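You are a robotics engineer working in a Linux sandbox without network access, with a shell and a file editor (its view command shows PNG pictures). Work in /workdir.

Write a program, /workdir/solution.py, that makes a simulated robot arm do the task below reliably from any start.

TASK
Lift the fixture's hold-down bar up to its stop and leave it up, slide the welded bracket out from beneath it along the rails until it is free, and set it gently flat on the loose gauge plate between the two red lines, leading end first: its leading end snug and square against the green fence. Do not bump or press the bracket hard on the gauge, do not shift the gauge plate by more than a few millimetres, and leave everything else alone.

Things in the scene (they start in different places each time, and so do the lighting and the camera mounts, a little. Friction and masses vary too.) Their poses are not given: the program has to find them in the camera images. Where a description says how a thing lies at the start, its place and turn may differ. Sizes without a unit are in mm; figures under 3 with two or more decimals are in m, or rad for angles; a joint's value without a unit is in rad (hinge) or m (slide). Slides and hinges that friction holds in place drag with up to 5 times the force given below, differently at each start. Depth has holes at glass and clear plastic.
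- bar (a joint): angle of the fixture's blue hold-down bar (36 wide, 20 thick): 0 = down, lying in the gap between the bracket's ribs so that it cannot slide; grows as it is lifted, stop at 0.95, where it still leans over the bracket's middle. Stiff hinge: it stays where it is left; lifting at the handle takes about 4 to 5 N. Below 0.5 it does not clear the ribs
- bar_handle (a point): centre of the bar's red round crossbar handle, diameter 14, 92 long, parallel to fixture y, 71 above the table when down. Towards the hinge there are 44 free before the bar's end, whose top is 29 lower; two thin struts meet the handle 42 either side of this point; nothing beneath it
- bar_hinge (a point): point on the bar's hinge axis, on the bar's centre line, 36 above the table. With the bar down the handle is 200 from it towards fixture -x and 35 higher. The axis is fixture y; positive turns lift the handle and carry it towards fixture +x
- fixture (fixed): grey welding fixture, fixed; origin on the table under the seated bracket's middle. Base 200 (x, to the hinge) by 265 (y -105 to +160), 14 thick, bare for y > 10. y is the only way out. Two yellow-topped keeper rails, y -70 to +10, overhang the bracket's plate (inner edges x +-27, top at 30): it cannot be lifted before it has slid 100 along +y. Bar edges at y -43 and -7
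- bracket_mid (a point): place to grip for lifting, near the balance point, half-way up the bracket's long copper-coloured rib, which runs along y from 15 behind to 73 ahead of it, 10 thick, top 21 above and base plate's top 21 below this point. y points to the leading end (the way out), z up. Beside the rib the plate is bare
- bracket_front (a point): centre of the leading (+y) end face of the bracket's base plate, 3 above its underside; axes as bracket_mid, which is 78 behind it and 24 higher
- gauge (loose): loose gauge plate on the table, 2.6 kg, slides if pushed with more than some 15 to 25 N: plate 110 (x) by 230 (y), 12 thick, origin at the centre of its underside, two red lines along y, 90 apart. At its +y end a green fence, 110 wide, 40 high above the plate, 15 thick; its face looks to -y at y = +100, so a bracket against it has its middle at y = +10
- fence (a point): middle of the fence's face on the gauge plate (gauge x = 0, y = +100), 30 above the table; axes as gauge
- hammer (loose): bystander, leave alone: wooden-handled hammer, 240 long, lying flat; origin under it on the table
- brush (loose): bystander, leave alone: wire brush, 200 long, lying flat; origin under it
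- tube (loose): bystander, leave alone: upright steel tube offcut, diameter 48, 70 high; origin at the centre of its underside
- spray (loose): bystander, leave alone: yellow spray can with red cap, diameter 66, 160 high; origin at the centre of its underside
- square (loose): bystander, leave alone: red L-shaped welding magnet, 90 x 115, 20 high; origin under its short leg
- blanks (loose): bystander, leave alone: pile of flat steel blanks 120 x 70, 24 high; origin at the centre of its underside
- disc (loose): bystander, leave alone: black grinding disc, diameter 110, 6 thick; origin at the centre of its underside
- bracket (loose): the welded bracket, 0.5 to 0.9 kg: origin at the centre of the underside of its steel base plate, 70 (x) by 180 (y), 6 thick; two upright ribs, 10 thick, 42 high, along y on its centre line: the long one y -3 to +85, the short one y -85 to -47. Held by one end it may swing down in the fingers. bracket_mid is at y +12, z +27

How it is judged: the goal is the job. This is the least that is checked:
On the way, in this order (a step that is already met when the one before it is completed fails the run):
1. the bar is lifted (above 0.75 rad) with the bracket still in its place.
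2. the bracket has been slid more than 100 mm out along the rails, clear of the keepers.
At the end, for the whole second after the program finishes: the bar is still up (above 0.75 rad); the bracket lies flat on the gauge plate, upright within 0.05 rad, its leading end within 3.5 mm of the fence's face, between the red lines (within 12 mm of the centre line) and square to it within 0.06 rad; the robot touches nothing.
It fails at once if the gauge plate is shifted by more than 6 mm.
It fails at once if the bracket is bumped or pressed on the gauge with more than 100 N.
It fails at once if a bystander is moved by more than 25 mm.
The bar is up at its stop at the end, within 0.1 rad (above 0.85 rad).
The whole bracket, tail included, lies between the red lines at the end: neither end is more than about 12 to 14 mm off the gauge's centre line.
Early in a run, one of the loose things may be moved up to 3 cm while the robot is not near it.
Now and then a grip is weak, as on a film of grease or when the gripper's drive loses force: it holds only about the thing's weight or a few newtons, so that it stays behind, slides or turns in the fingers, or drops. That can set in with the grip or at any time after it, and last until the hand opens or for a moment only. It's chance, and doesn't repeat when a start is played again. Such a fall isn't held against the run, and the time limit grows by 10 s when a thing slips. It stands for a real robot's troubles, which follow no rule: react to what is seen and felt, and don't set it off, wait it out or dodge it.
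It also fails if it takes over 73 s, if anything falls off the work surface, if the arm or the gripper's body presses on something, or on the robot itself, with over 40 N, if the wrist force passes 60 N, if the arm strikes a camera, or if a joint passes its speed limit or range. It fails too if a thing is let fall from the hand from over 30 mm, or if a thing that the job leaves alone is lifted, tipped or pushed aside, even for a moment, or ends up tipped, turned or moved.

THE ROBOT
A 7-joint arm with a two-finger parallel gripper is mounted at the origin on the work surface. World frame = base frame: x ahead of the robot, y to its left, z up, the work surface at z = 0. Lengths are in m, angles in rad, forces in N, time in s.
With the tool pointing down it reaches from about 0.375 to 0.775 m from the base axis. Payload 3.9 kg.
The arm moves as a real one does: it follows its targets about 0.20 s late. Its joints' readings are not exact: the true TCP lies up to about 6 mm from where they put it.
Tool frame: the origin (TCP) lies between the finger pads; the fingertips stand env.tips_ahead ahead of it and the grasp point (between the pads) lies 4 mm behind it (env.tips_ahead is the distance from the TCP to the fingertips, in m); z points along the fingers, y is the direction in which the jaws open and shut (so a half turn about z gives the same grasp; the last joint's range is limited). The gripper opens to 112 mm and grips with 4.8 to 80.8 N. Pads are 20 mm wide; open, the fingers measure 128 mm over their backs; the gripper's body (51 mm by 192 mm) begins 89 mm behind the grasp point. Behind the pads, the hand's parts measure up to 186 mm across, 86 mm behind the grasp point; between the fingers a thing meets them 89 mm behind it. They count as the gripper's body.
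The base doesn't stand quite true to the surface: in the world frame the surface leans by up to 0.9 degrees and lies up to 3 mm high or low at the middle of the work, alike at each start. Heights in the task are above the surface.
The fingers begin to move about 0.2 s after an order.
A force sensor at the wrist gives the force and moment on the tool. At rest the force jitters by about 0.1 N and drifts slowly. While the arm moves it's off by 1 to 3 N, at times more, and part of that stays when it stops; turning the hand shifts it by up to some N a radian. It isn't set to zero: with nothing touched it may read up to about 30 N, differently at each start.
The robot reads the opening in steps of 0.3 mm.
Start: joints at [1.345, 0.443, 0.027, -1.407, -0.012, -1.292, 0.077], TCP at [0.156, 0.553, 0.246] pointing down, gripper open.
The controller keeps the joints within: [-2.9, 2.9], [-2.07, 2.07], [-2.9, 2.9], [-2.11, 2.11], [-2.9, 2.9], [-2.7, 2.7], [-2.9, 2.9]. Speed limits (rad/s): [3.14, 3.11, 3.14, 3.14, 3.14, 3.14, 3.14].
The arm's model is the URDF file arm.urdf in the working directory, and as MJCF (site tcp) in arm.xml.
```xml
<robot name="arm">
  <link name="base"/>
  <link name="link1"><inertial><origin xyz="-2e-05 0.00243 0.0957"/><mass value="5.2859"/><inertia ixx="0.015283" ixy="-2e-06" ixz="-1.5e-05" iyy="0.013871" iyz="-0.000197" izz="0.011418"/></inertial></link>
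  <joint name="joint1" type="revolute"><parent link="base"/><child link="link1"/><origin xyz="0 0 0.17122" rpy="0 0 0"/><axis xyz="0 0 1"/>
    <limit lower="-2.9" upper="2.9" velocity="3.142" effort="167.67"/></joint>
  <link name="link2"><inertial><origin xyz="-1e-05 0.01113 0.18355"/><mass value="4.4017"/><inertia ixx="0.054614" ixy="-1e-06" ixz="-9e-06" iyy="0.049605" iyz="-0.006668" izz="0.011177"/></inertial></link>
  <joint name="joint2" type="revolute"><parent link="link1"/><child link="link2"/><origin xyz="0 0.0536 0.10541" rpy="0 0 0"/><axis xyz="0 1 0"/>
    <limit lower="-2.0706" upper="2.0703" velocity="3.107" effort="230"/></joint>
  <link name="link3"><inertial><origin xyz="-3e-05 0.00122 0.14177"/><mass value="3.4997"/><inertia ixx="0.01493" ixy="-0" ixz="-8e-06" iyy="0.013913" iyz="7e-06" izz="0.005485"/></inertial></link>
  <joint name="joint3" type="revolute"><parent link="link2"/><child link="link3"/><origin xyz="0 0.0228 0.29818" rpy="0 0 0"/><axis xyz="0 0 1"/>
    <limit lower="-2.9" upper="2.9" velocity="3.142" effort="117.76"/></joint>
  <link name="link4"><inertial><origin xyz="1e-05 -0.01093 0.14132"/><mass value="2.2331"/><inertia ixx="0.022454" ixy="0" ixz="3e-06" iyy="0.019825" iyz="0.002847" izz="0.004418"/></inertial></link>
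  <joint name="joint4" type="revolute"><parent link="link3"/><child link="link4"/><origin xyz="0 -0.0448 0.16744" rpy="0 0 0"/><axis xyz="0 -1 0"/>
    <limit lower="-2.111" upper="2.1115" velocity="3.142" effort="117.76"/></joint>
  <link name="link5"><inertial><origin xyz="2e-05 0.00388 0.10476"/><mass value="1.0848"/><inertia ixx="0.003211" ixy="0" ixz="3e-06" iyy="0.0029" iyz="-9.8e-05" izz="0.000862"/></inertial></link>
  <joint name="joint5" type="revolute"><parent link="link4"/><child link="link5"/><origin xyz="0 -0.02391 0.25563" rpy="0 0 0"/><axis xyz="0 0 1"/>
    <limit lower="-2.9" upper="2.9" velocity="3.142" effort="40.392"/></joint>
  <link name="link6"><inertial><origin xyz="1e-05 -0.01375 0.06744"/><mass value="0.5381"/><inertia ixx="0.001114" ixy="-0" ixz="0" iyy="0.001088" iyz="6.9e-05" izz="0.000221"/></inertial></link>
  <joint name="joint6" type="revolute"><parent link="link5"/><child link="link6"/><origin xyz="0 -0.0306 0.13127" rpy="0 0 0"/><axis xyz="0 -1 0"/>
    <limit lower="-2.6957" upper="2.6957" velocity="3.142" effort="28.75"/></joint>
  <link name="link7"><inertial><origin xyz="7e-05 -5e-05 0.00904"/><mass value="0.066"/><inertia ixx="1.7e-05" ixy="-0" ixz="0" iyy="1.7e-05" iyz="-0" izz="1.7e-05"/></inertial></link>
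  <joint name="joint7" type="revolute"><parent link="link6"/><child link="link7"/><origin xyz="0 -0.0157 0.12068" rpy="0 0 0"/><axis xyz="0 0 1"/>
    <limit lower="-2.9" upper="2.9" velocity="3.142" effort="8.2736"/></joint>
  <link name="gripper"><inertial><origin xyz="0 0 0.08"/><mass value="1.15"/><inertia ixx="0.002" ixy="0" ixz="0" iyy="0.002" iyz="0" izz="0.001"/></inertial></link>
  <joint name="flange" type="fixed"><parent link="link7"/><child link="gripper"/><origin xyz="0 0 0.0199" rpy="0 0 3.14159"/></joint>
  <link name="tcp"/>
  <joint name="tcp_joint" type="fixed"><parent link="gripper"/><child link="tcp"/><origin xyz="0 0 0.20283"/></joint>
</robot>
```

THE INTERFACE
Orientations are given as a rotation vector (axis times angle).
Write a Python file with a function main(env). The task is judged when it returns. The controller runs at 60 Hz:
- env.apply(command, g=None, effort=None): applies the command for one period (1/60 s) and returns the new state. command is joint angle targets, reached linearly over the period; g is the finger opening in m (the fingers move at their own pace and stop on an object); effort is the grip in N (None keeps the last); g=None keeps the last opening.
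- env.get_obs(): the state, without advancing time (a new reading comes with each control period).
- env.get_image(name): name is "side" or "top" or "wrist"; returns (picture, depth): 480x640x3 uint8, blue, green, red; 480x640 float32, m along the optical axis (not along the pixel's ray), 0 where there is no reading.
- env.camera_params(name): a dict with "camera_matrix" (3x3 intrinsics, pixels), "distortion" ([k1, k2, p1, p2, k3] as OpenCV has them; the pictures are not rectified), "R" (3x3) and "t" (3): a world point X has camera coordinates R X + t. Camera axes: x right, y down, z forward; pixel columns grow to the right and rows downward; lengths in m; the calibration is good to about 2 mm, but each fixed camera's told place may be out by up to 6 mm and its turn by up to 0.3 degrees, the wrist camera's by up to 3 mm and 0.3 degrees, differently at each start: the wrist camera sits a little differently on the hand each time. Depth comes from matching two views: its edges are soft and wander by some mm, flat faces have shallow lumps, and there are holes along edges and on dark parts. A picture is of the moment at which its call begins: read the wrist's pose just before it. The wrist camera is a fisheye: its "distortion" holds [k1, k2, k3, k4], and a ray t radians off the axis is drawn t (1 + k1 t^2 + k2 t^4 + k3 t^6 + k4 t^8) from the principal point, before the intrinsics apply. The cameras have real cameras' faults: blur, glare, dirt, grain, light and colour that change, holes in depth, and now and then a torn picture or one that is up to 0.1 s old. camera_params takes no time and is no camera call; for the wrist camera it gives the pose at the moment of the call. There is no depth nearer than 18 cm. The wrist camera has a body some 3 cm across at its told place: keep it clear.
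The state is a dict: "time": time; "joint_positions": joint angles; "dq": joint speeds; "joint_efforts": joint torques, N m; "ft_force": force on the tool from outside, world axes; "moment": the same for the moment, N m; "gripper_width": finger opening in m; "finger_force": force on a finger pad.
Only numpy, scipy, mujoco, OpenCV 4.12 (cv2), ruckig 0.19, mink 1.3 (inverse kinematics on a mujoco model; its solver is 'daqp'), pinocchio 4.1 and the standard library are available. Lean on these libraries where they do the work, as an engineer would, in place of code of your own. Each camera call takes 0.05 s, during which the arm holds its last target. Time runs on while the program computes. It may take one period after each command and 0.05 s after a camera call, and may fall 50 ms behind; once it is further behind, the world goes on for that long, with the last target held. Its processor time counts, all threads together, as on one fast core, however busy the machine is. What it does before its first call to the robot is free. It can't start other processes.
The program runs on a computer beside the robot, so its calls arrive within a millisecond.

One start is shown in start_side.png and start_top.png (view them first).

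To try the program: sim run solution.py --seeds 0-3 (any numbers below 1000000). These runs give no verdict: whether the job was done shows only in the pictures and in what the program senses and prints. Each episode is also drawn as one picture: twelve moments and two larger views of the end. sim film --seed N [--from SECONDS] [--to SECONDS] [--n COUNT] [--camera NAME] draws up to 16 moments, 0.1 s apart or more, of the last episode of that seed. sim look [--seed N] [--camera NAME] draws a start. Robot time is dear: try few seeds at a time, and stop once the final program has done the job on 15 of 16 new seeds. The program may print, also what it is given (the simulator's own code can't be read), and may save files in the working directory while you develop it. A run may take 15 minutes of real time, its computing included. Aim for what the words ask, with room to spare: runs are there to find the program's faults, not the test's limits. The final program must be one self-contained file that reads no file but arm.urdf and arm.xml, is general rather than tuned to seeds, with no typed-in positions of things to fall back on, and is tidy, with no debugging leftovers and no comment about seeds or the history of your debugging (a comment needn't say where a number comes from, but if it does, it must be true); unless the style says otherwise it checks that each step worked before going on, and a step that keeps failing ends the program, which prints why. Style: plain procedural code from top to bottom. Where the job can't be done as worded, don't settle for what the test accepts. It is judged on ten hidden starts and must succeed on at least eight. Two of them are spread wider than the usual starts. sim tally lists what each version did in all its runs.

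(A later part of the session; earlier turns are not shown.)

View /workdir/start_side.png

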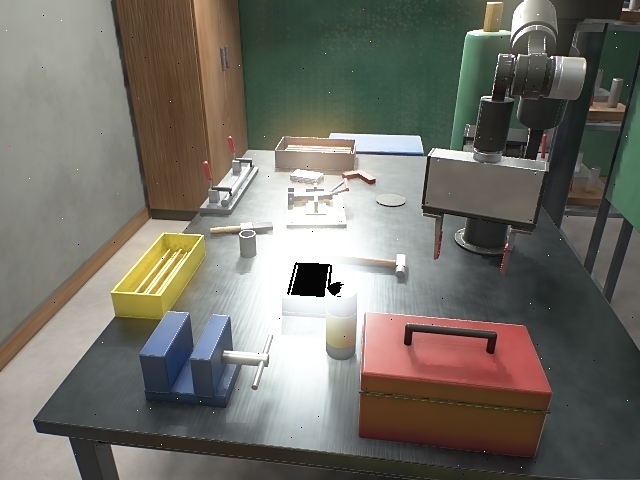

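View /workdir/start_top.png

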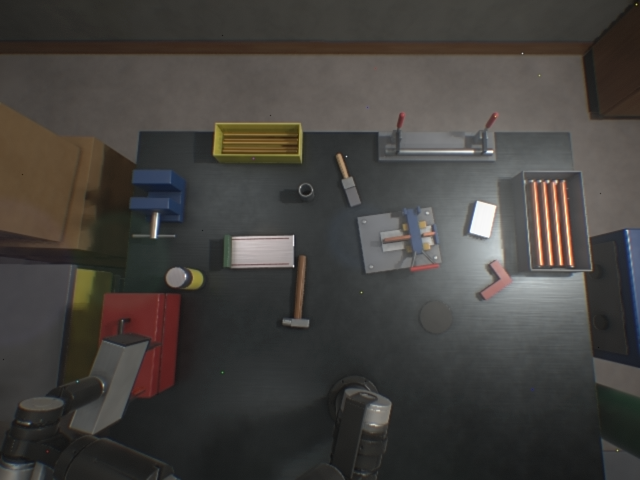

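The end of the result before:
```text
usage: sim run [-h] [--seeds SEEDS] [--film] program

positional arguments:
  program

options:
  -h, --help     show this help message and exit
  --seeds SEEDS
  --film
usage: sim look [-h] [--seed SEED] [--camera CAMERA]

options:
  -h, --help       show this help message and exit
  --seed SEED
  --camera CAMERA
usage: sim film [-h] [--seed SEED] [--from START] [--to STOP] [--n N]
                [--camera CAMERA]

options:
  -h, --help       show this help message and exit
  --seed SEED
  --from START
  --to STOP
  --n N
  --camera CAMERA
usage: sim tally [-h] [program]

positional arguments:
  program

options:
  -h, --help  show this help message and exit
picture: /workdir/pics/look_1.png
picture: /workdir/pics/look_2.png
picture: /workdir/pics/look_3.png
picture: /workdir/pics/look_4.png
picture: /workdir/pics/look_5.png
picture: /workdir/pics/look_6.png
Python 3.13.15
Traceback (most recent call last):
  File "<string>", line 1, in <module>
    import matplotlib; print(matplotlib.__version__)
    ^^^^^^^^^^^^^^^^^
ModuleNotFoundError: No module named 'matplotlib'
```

```bash
cd /workdir; python3 -c "
import cv2,numpy as np
im=[cv2.imread(f'pics/look_{i}.png') for i in range(1,7)]
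print(im[0].shape)
cv2.imwrite('m.png',np.vstack([np.hstack(im[:3]),np.hstack(im[3:])]))"
```

View /workdir/m.png

```text
(480, 640, 3)
```

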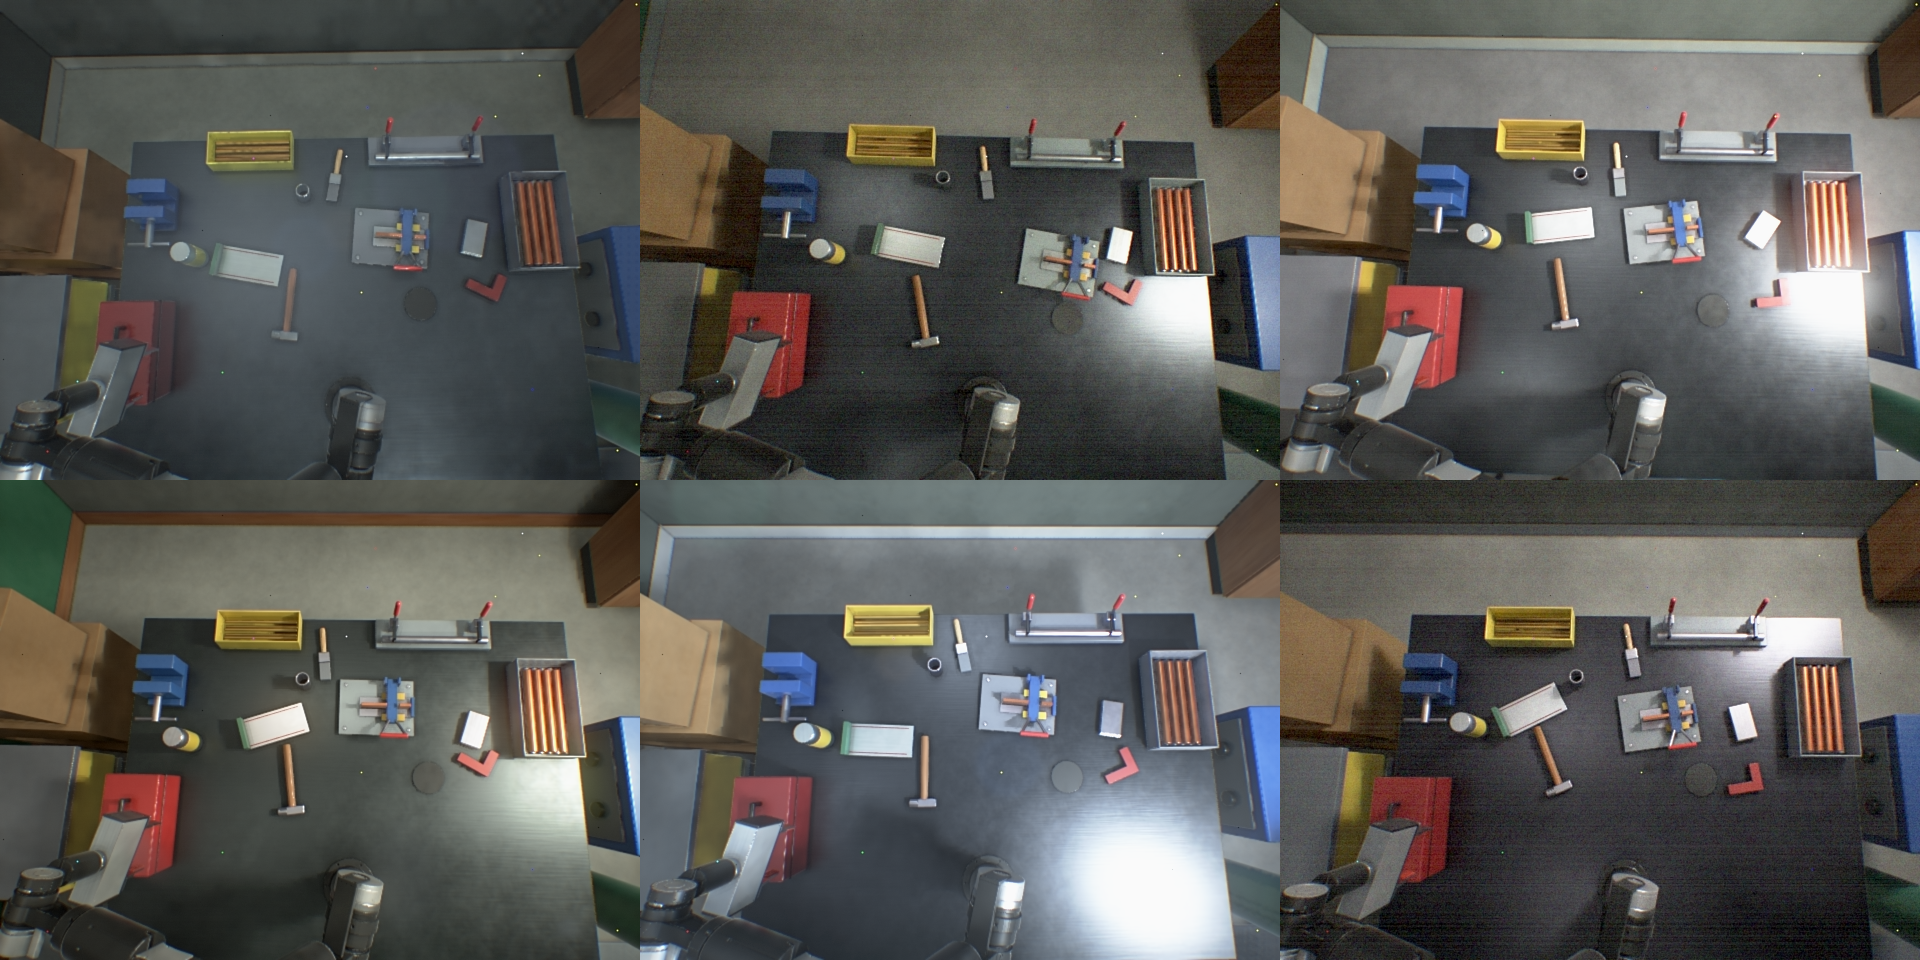

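```bash
cd /workdir; mkdir -p data; cat > probe0.py <<'E'
import numpy as np, pickle, mujoco, cv2
np.set_printoptions(precision=4,suppress=True)
def main(env):
    o=env.get_obs(); print(o); print(env.tips_ahead, [a for a in dir(env) if not a.startswith('_')])
    m=mujoco.MjModel.from_xml_path('arm.xml'); d=mujoco.MjData(m)
    d.qpos[:]=o['joint_positions']; mujoco.mj_kinematics(m,d)
    p=d.site_xpos[0]; R=d.site_xmat[0].reshape(3,3); print(p,R)
    out={}
    for n in ('top','side','wrist'):
        c=env.camera_params(n); im,de=env.get_image(n); out[n]=(c,im,de); print(n,c)
        Rc=np.array(c['R']); C=-Rc.T@np.array(c['t']); print('pos',C)
        if n=='wrist': print('in tool',R.T@(C-p),R.T@Rc.T)
    pickle.dump(out,open('data/p0.pkl','wb'))
E
sim run probe0.py --seeds 1; ls data pics
```

```text
seed 1: ran (1.45 s)
  peaks (forces smoothed over 0.04 s; joint_speed as a share of its limit): {'wrist_N': 0.02, 'joint_speed': 0.0}
  printed:
    {'time': 0.0, 'joint_positions': array([ 1.3449,  0.4435,  0.0275, -1.408 , -0.0121, -1.2916,  0.077 ]), 'dq': array([-0.0022, -0.0001,  0.0026,  0.0024,  0.002 ,  0.0018,  0.001 ]), 'joint_efforts': array([ -0.1754, -40.6928,  -1.5348,  13.0912,  -0.743 ,   0.0367,
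             0.0065]), 'ft_force': array([ 1.2607, -8.3818, -3.7573]), 'moment': array([-0.0925,  0.0229, -0.0921]), 'finger_force': 0.0, 'gripper_width': 0.112005}
    0.008 ['MotionError', 'apply', 'camera_params', 'get_image', 'get_obs', 'tips_ahead']
    [0.1559 0.5531 0.2458] [[ 0.2713  0.9625 -0.0004]
     [ 0.9625 -0.2713 -0.0013]
     [-0.0014 -0.0001 -1.    ]]
    top {'camera_matrix': array([[347.22  ,   0.    , 337.1933],
           [  0.    , 347.22  , 243.2133],
           [  0.    ,   0.    ,   1.    ]]), 'distortion': array([0., 0., 0., 0., 0.]), 'R': array([[-0.0199, -0.9998,  0.0003],
           [-0.9848,  0.0195, -0.1725],
           [ 0.1724, -0.0037, -0.985 ]]), 't': array([0.0525, 0.528 , 1.1505])}
    pos [0.3227 0.0464 1.2243]
    side {'camera_matrix': array([[487.3,   0. , 311.8],
           [  0. , 487.3, 209.8],
           [  0. ,   0. ,   1. ]]), 'distortion': array([ 0.16, -0.22,  0.  ,  0.  ,  0.  ]), 'R': array([[-0.9944, -0.1051, -0.0146],
           [-0.0315,  0.4234, -0.9054],
           [ 0.1013, -0.8998, -0.4243]]), 't': array([0.5265, 0.0679, 1.5249])}
    pos [0.3711 1.3987 0.7163]
    wrist {'camera_matrix': array([[298.976,   0.   , 319.936],
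           [  0.   , 299.072, 232.492],
           [  0.   ,   0.   ,   1.   ]]), 'distortion': array([-0.0225, -0.0009,  0.0005, -0.0008]), 'R': array([[ 0.9629, -0.27  , -0.    ],
           [-0.2628, -0.937 ,  0.2301],
           [-0.0621, -0.2215, -0.9732]]), 't': array([-0.0104,  0.5286,  0.5655])}
    pos [0.184  0.6178 0.4287]
    in tool [ 0.0696  0.0095 -0.183 ] [[ 0.0013 -0.9735 -0.2287]
     [ 1.      0.0013  0.0003]
     [-0.     -0.2287  0.9735]]
1 run
data:
p0.pkl

pics:
look_1.png
look_2.png
look_3.png
look_4.png
look_5.png
look_6.png
```

```bash
cd /workdir; cat > probe1.py <<'E'
import numpy as np, pickle, mujoco, cv2, mink, time, os
from ruckig import Ruckig, InputParameter, Trajectory
from scipy.spatial.transform import Rotation as Rot
np.set_printoptions(precision=4,suppress=True)
m=mujoco.MjModel.from_xml_path('arm.xml'); d=mujoco.MjData(m)
cfg=mink.Configuration(m)
task=mink.FrameTask('tcp','site',1.0,0.3,lm_damping=1e-6)
post=mink.PostureTask(m,cost=np.array([0,0,1,0,1,0,0])*1e-2+1e-5)
post.set_target(np.array([0,.4,0,-1.4,0,-1.3,0]))
def fk(q):
    d.qpos[:]=q; mujoco.mj_kinematics(m,d); return d.site_xpos[0].copy(), d.site_xmat[0].reshape(3,3).copy()
def RR(yaw): return Rot.from_euler('z',yaw).as_matrix()@np.diag([1,-1,-1.])
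def ik(p,yaw):
    task.set_target(mink.SE3.from_rotation_and_translation(mink.SO3.from_matrix(RR(yaw)),p))
    for _ in range(2):
        v=mink.solve_ik(cfg,[task,post],1/60,'daqp',1e-8); cfg.integrate_inplace(v,1/60)
    return cfg.q.copy()
def main(env):
    o=env.get_obs(); cfg.update(o['joint_positions']); p,R=fk(o['joint_positions'])
    cur=np.r_[p,np.arctan2(R[1,0],R[0,0])]
    out={}; log=[]
    def snap(key,n):
        c=env.camera_params(n); o=env.get_obs(); im,de=env.get_image(n); out[key]=(c,im,de,fk(o['joint_positions']))
    def move(t,g=None):
        nonlocal cur
        i=InputParameter(4); i.current_position=list(cur); i.target_position=list(t)
        i.max_velocity=[.35,.35,.35,1.5]; i.max_acceleration=[1,1,1,4]; i.max_jerk=[6,6,6,20]
        tr=Trajectory(4); Ruckig(4).calculate(i,tr)
        for s in np.arange(0,tr.duration+.8,1/60):
            x=np.array(tr.at_time(min(s,tr.duration))[0]); q=ik(x[:3],x[3]); o=env.apply(q,g)
            log.append(np.r_[o['time'],x,fk(o['joint_positions'])[0],o['ft_force'],o['moment']])
        cur=np.array(t); print(o['time'],fk(o['joint_positions'])[0]-cur[:3],o['ft_force'],q)
    snap('top','top'); snap('side','side')
    move([.156,.553,.32,1.57])
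    move([.53,.30,.26,1.57]); snap('g1','wrist')
    move([.53,.28,.14,1.57]); snap('g2','wrist')
    move([.55,-.13,.22,1.57]); snap('f1','wrist')
    move([.53,-.15,.13,1.57]); snap('f2','wrist')
    move([.53,-.15,.13,1.57],0.01); snap('f3','wrist')
    out['log']=np.array(log)
    k=len(os.listdir('data'))
    pickle.dump(out,open(f'data/p1_{time.time():.0f}_{os.getpid()}.pkl','wb'))
E
sim run probe1.py --seeds 0-3; ls data pics
```

```text
seed 0: ran (12.2 s)
  peaks (forces smoothed over 0.04 s; joint_speed as a share of its limit): {'wrist_N': 1.6, 'joint_speed': 0.24}
  printed:
    1.6667 [-0.0002  0.0001 -0.0001] [  4.1873   8.9207 -14.7021] [ 1.3631  0.4165  0.     -1.2554 -0.     -1.4697 -0.2069]
    4.0667 [ 0.0001 -0.0006  0.0001] [  3.7392   9.0492 -14.4034] [ 0.5785  0.5141  0.     -1.2614 -0.     -1.3661 -0.9915]
    5.8 [0.     0.0001 0.0001] [  3.9886   8.8385 -14.7394] [ 0.5505  0.5837  0.     -1.4761 -0.     -1.0818 -1.0195]
    8.35 [ 0.      0.0004 -0.0001] [  3.8663   8.7575 -14.2492] [-0.1637  0.4455  0.     -1.4772 -0.     -1.2188 -1.7337]
    10.0 [ 0.0001  0.0002 -0.0001] [  3.8865   8.7229 -14.6687] [-0.2057  0.5045  0.     -1.6426 -0.     -0.9945 -1.7756]
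    10.85 [-0.0004  0.0001 -0.0004] [  3.9533   8.6967 -14.5228] [-0.2057  0.5045  0.     -1.6426 -0.     -0.9945 -1.7756]
seed 1: ran (12.2 s)
  peaks (forces smoothed over 0.04 s; joint_speed as a share of its limit): {'wrist_N': 1.6, 'joint_speed': 0.24}
  printed:
    1.6667 [-0.0002  0.0001 -0.0001] [ 1.6831 -7.905  -3.45  ] [ 1.3631  0.4165  0.     -1.2554 -0.     -1.4697 -0.2069]
    4.0667 [ 0.0001 -0.0006  0.0001] [ 1.7076 -7.4447 -3.8257] [ 0.5785  0.5141  0.     -1.2614 -0.     -1.3661 -0.9915]
    5.8 [0.     0.0001 0.0001] [ 1.4965 -7.9383 -3.474 ] [ 0.5505  0.5837  0.     -1.4761 -0.     -1.0818 -1.0195]
    8.35 [ 0.      0.0004 -0.0001] [ 1.6709 -8.0228 -3.5209] [-0.1637  0.4455  0.     -1.4772 -0.     -1.2188 -1.7337]
    10.0 [ 0.0001  0.0001 -0.0001] [ 1.7277 -7.8993 -3.872 ] [-0.2057  0.5045  0.     -1.6426 -0.     -0.9945 -1.7756]
    10.85 [-0.0004  0.0001 -0.0004] [ 1.7143 -7.9979 -3.7559] [-0.2057  0.5045  0.     -1.6426 -0.     -0.9945 -1.7756]
seed 2: ran (12.2 s)
  peaks (forces smoothed over 0.04 s; joint_speed as a share of its limit): {'wrist_N': 1.6, 'joint_speed': 0.24}
  printed:
    1.6667 [-0.0002  0.0001 -0.0001] [ -0.2642  -3.2064 -12.5472] [ 1.3631  0.4165  0.     -1.2554 -0.     -1.4697 -0.2069]
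    4.0667 [ 0.0001 -0.0006  0.0001] [ -0.0095  -3.2923 -12.2882] [ 0.5785  0.5141  0.     -1.2614 -0.     -1.3661 -0.9915]
    5.8 [0.     0.0001 0.0001] [ -0.3839  -3.2262 -12.1627] [ 0.5505  0.5837  0.     -1.4761 -0.     -1.0818 -1.0195]
    8.35 [ 0.      0.0004 -0.0001] [ -0.2517  -3.0358 -12.3907] [-0.1637  0.4455  0.     -1.4772 -0.     -1.2188 -1.7337]
    10.0 [ 0.0001  0.0001 -0.0001] [ -0.5442  -3.1946 -12.1835] [-0.2057  0.5045  0.     -1.6426 -0.     -0.9945 -1.7756]
    10.85 [-0.0004  0.0001 -0.0004] [ -0.065   -3.1396 -12.5282] [-0.2057  0.5045  0.     -1.6426 -0.     -0.9945 -1.7756]
seed 3: ran (12.2 s)
  peaks (forces smoothed over 0.04 s; joint_speed as a share of its limit): {'wrist_N': 1.6, 'joint_speed': 0.24}
  printed:
    1.6667 [-0.0002  0.0001 -0.0001] [ 3.8688 -0.1272  0.0674] [ 1.3631  0.4165  0.     -1.2554 -0.     -1.4697 -0.2069]
    4.0667 [ 0.0001 -0.0006  0.0001] [3.8985 0.1224 0.1001] [ 0.5785  0.5141  0.     -1.2614 -0.     -1.3661 -0.9915]
    5.8 [0.     0.0001 0.0001] [4.3232 0.0197 0.0713] [ 0.5505  0.5837  0.     -1.4761 -0.     -1.0818 -1.0195]
    8.35 [ 0.      0.0004 -0.0001] [ 4.0368 -0.1469 -0.1207] [-0.1637  0.4455  0.     -1.4772 -0.     -1.2188 -1.7337]
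    10.0 [ 0.0001  0.0001 -0.0001] [ 3.946  -0.1524  0.1483] [-0.2057  0.5045  0.     -1.6426 -0.     -0.9945 -1.7756]
    10.85 [-0.0004  0.0001 -0.0004] [ 4.1394 -0.0239  0.0879] [-0.2057  0.5045  0.     -1.6426 -0.     -0.9945 -1.7756]
seed 0 drawn, picture: /workdir/pics/film_5_0.png
seed 1 drawn, picture: /workdir/pics/film_5_1.png
seed 2 drawn, picture: /workdir/pics/film_5_2.png
seed 3 drawn, picture: /workdir/pics/film_5_3.png
4 run
data:
p0.pkl
p1_1799216768_1469.pkl
p1_1799216768_1471.pkl
p1_1799216768_1472.pkl
p1_1799216769_1470.pkl

pics:
film_5_0.png
film_5_1.png
film_5_2.png
film_5_3.png
look_1.png
look_2.png
look_3.png
look_4.png
look_5.png
look_6.png
```

```bash
cd /workdir; python3 -c "
import cv2,numpy as np,pickle,glob
for i,f in enumerate(sorted(glob.glob('data/p1*'))):
    D=pickle.load(open(f,'rb'))
    rows=[]
    ks=['g1','f1','f2']
    a=np.hstack([D[k][1] for k in ks])
    b=np.hstack([cv2.applyColorMap(np.clip((D[k][2]-.15)/.4*255,0,255).astype('u1'),cv2.COLORMAP_TURBO) for k in ks])
    c=np.hstack([D['g2'][1],D['f3'][1],cv2.applyColorMap(np.clip((D['top'][2]-1.0)/.4*255,0,255).astype('u1'),cv2.COLORMAP_TURBO)])
    cv2.imwrite(f'm{i}.png',np.vstack([a,b,c]))
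"
```

View /workdir/m0.png

View /workdir/pics/film_5_1.png

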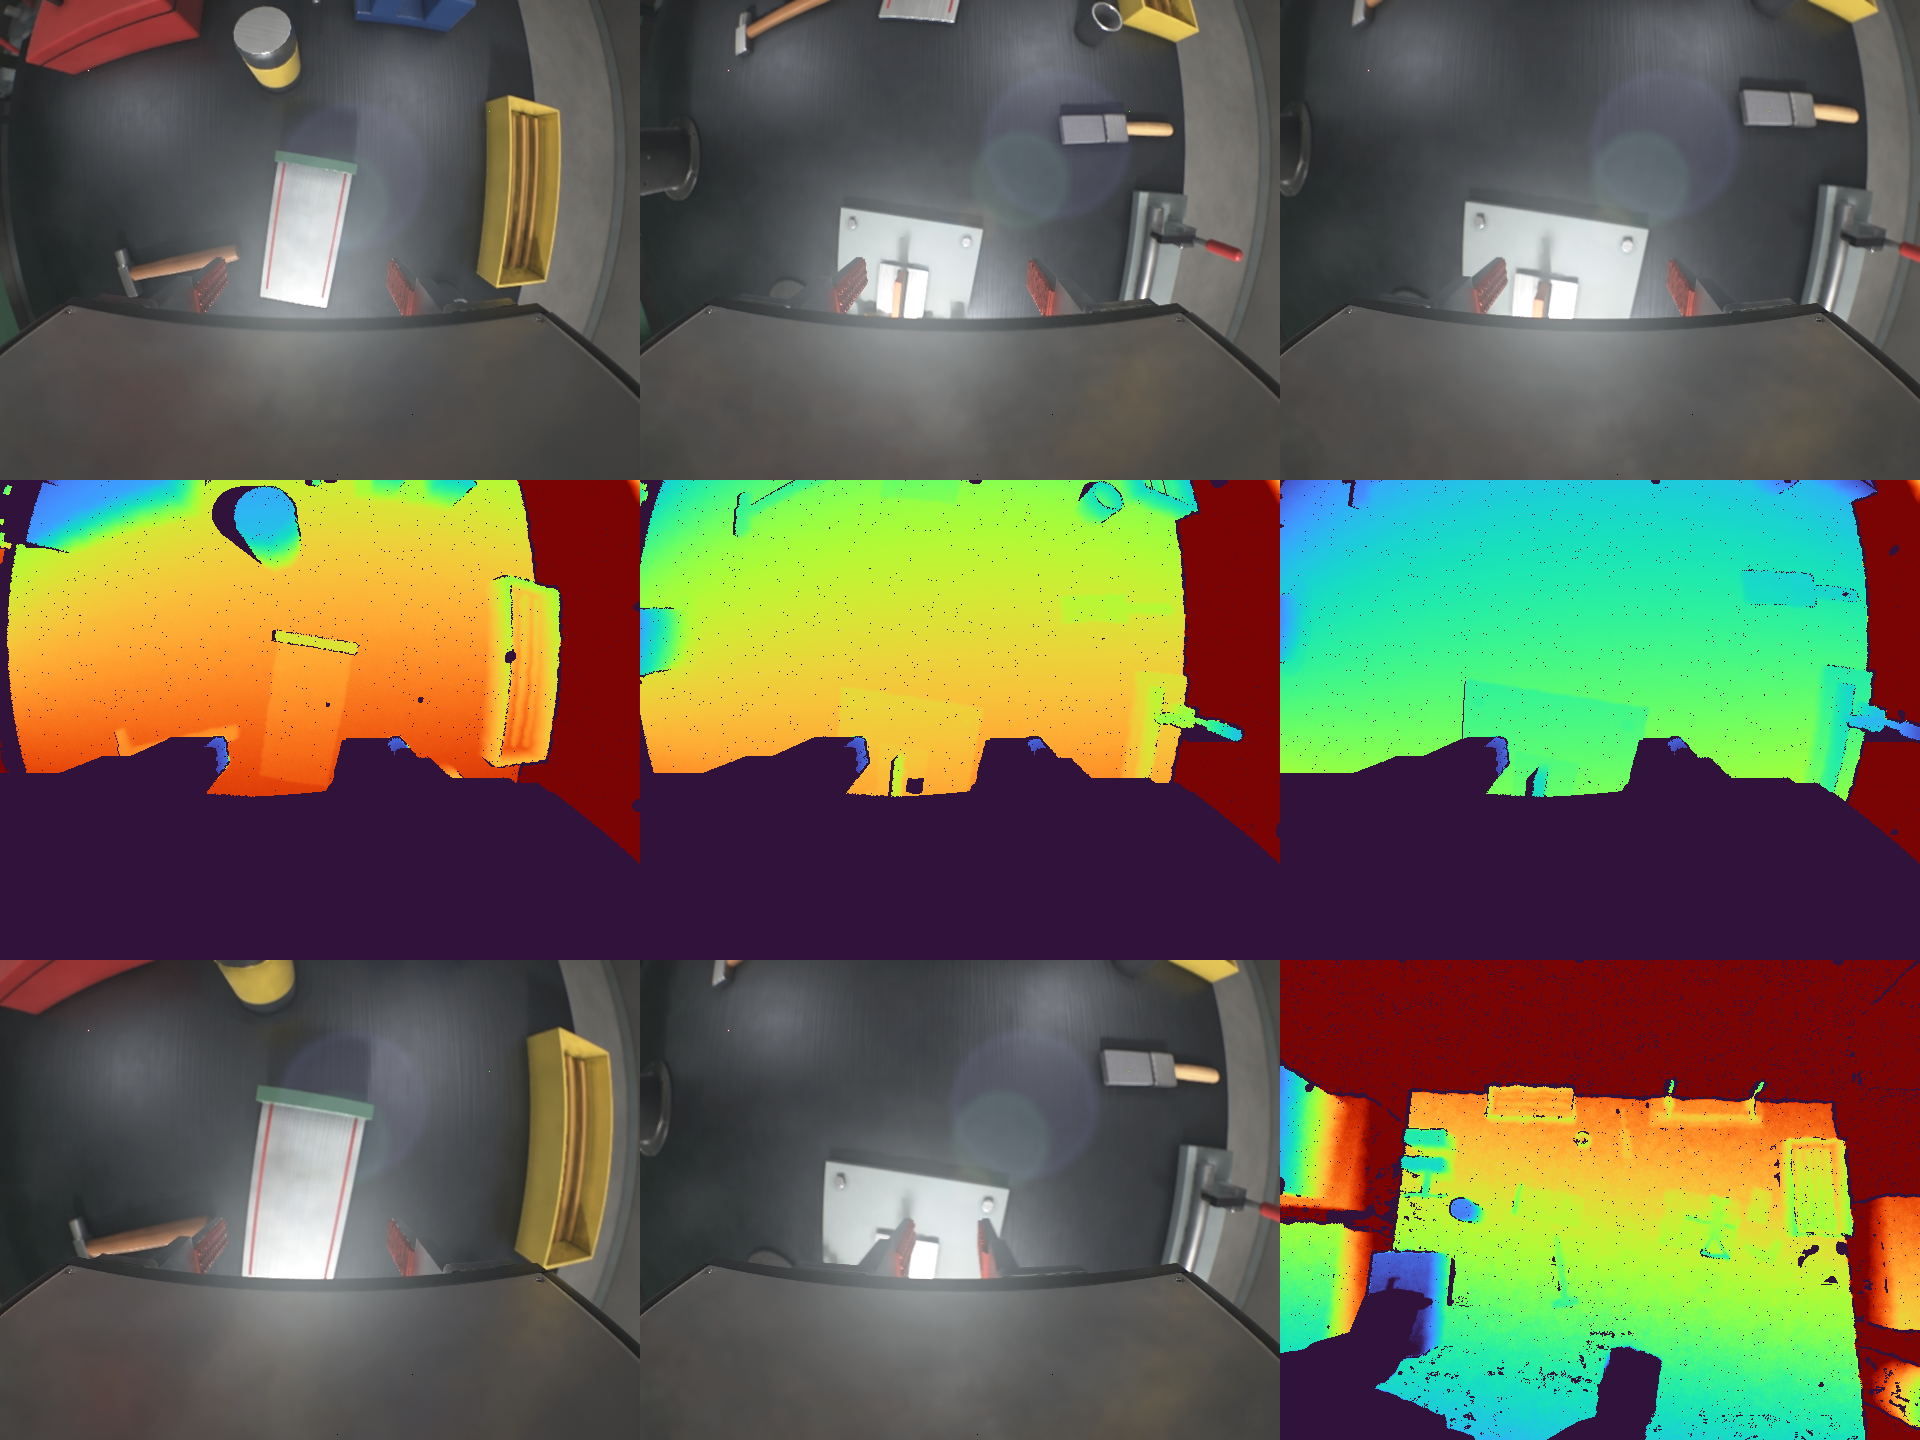

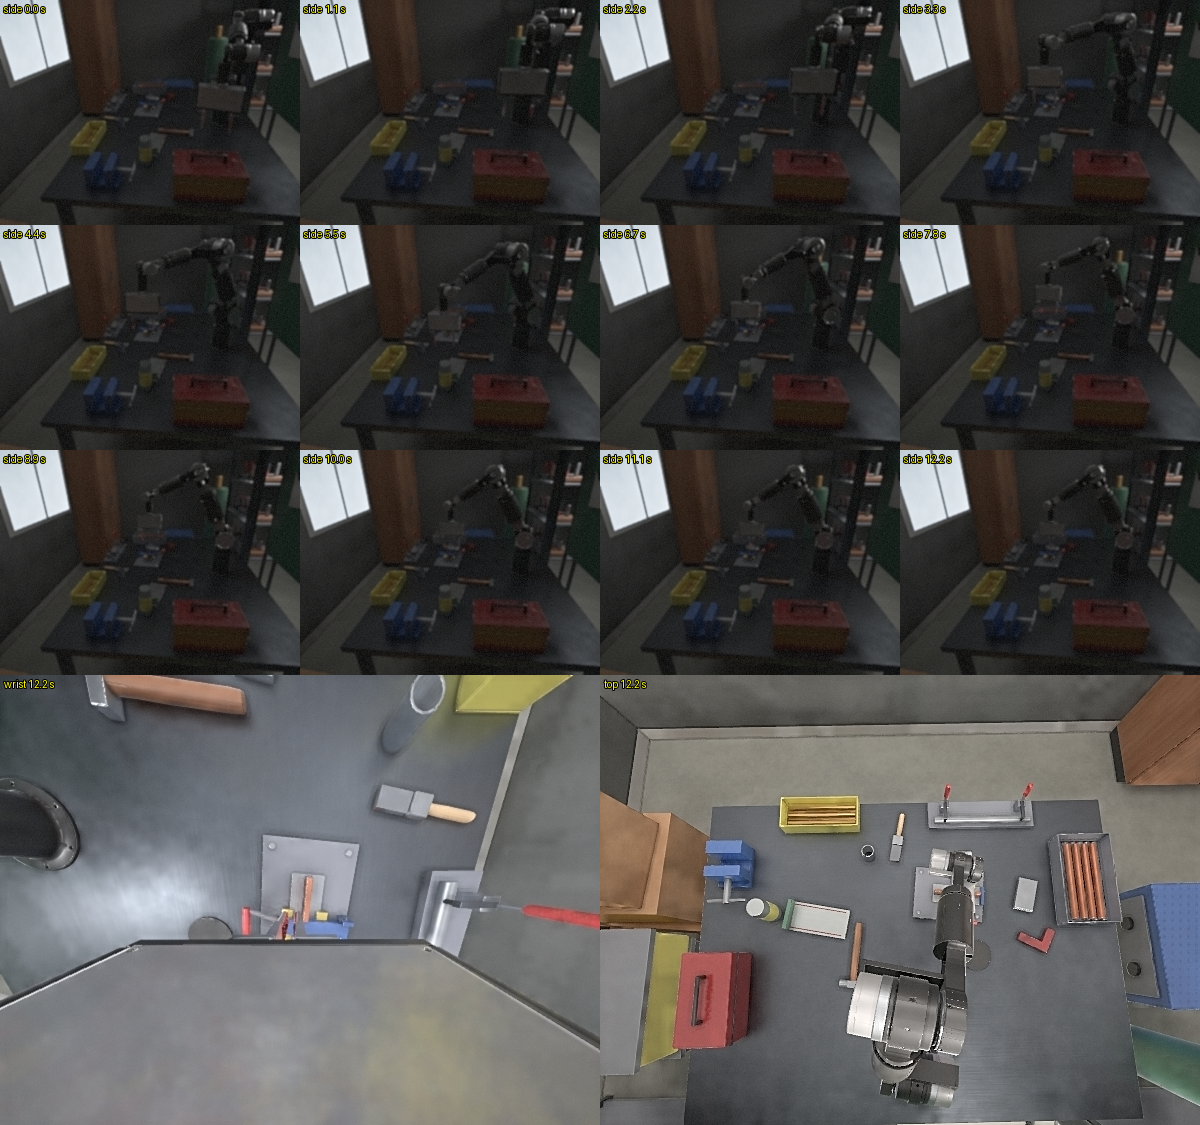

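```bash
cd /workdir; cat > viz.py <<'E'
import cv2,numpy as np,pickle,glob
def cloud(c,de,fish):
    uv=np.stack(np.meshgrid(np.arange(640.),np.arange(480.)),-1).reshape(-1,1,2)
    n=(cv2.fisheye.undistortPoints if fish else cv2.undistortPoints)(uv,c['camera_matrix'],c['distortion']).reshape(480,640,2)
    X=np.dstack([n,np.ones((480,640))])*de[...,None]
    return (X-c['t'])@c['R']
def ortho(c,im,de,fish,cx,cy,half=.2,res=.001):
    P=cloud(c,de,fish); ok=(de>0)&(abs(P[...,0]-cx)<half)&(abs(P[...,1]-cy)<half)
    p=P[ok]; col=im[ok]; n=int(2*half/res)+1
    r=((cx+half-p[:,0])/res).astype(int); q=((cy+half-p[:,1])/res).astype(int)
    o=np.argsort(p[:,2]); H=np.full((n,n),-1,'f4'); C=np.zeros((n,n,3),'u1')
    H[r[o],q[o]]=p[o,2]; C[r[o],q[o]]=col[o]
    from scipy.ndimage import distance_transform_edt as edt
    dd,ix=edt(H<-.5,return_indices=True); H=H[ix[0],ix[1]]; C=C[ix[0],ix[1]]; far=dd>(1.5 if fish else 3.5); H[far]=-1; C[far]=0
    return H,C
def hc(H): return cv2.applyColorMap(np.clip((H+.01)/.09*255,0,255).astype('u1'),cv2.COLORMAP_TURBO)
if __name__=='__main__':
    rows=[]
    for i,f in enumerate(sorted(glob.glob('data/p1*'))):
        D=pickle.load(open(f,'rb')); row=[]
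        for k,cx,cy in (('top',.57,-.12),('top',.55,.3),('g2',.55,.3)):
            H,C=ortho(*D[k][:3],k!='top',cx,cy,.18); row+=[C,hc(H)]
        rows.append(np.hstack(row))
        for k in ['top','g1','g2','f1','f2']:
            P=cloud(D[k][0],D[k][2],k!='top'); ok=(D[k][2]>0)&(abs(P[...,2])<.012)&(abs(P[...,0]-.55)<.25)&(abs(P[...,1])<.5)
            p=P[ok]; A=np.c_[p[:,0]-.55,p[:,1],np.ones(len(p))]; w=np.ones(len(p),bool)
            for _ in range(5):
                s=np.linalg.lstsq(A[w],p[w,2],rcond=None)[0]; r=p[:,2]-A@s; w=abs(r)<2.5*r[w].std()
            print(i,k,np.round(s*1000,1),round(r[w].std()*1000,2))
    cv2.imwrite('m.png',np.vstack(rows))
E
python3 viz.py
```

View /workdir/m.png

View /workdir/m2.png

```text
0 top [-2.8 -3.9  4.7] 3.22
0 g1 [-15.1 -17.5   2. ] 2.3
0 g2 [-17.2 -26.7   6.7] 4.18
0 f1 [-9.7  2.5 -2.3] 0.86
0 f2 [-9.6  2.3 -2. ] 0.75
1 top [-7.   1.2 -1. ] 3.82
1 g1 [-26.1  -3.6  -0.4] 4.35
1 g2 [-28.9  -6.9   1.4] 4.63
1 f1 [-13.1   1.1  -0.9] 0.86
1 f2 [-12.9   1.   -0.7] 0.75
2 top [-4.2 -7.1 -3.7] 3.39
2 g1 [-17.8  -5.   -1.8] 0.91
2 g2 [-17.5  -5.8  -1.1] 0.78
2 f1 [-14.2   0.8  -0.7] 0.86
2 f2 [-14.    0.6  -0.4] 0.75
3 top [-6.7 -4.  -1.2] 3.58
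3 g1 [-19.5  -4.8  -1.5] 0.9
3 g2 [-19.3  -5.1  -1.3] 0.75
3 f1 [-16.    1.3  -0.3] 0.85
3 f2 [-15.9   1.1  -0.3] 0.74
```

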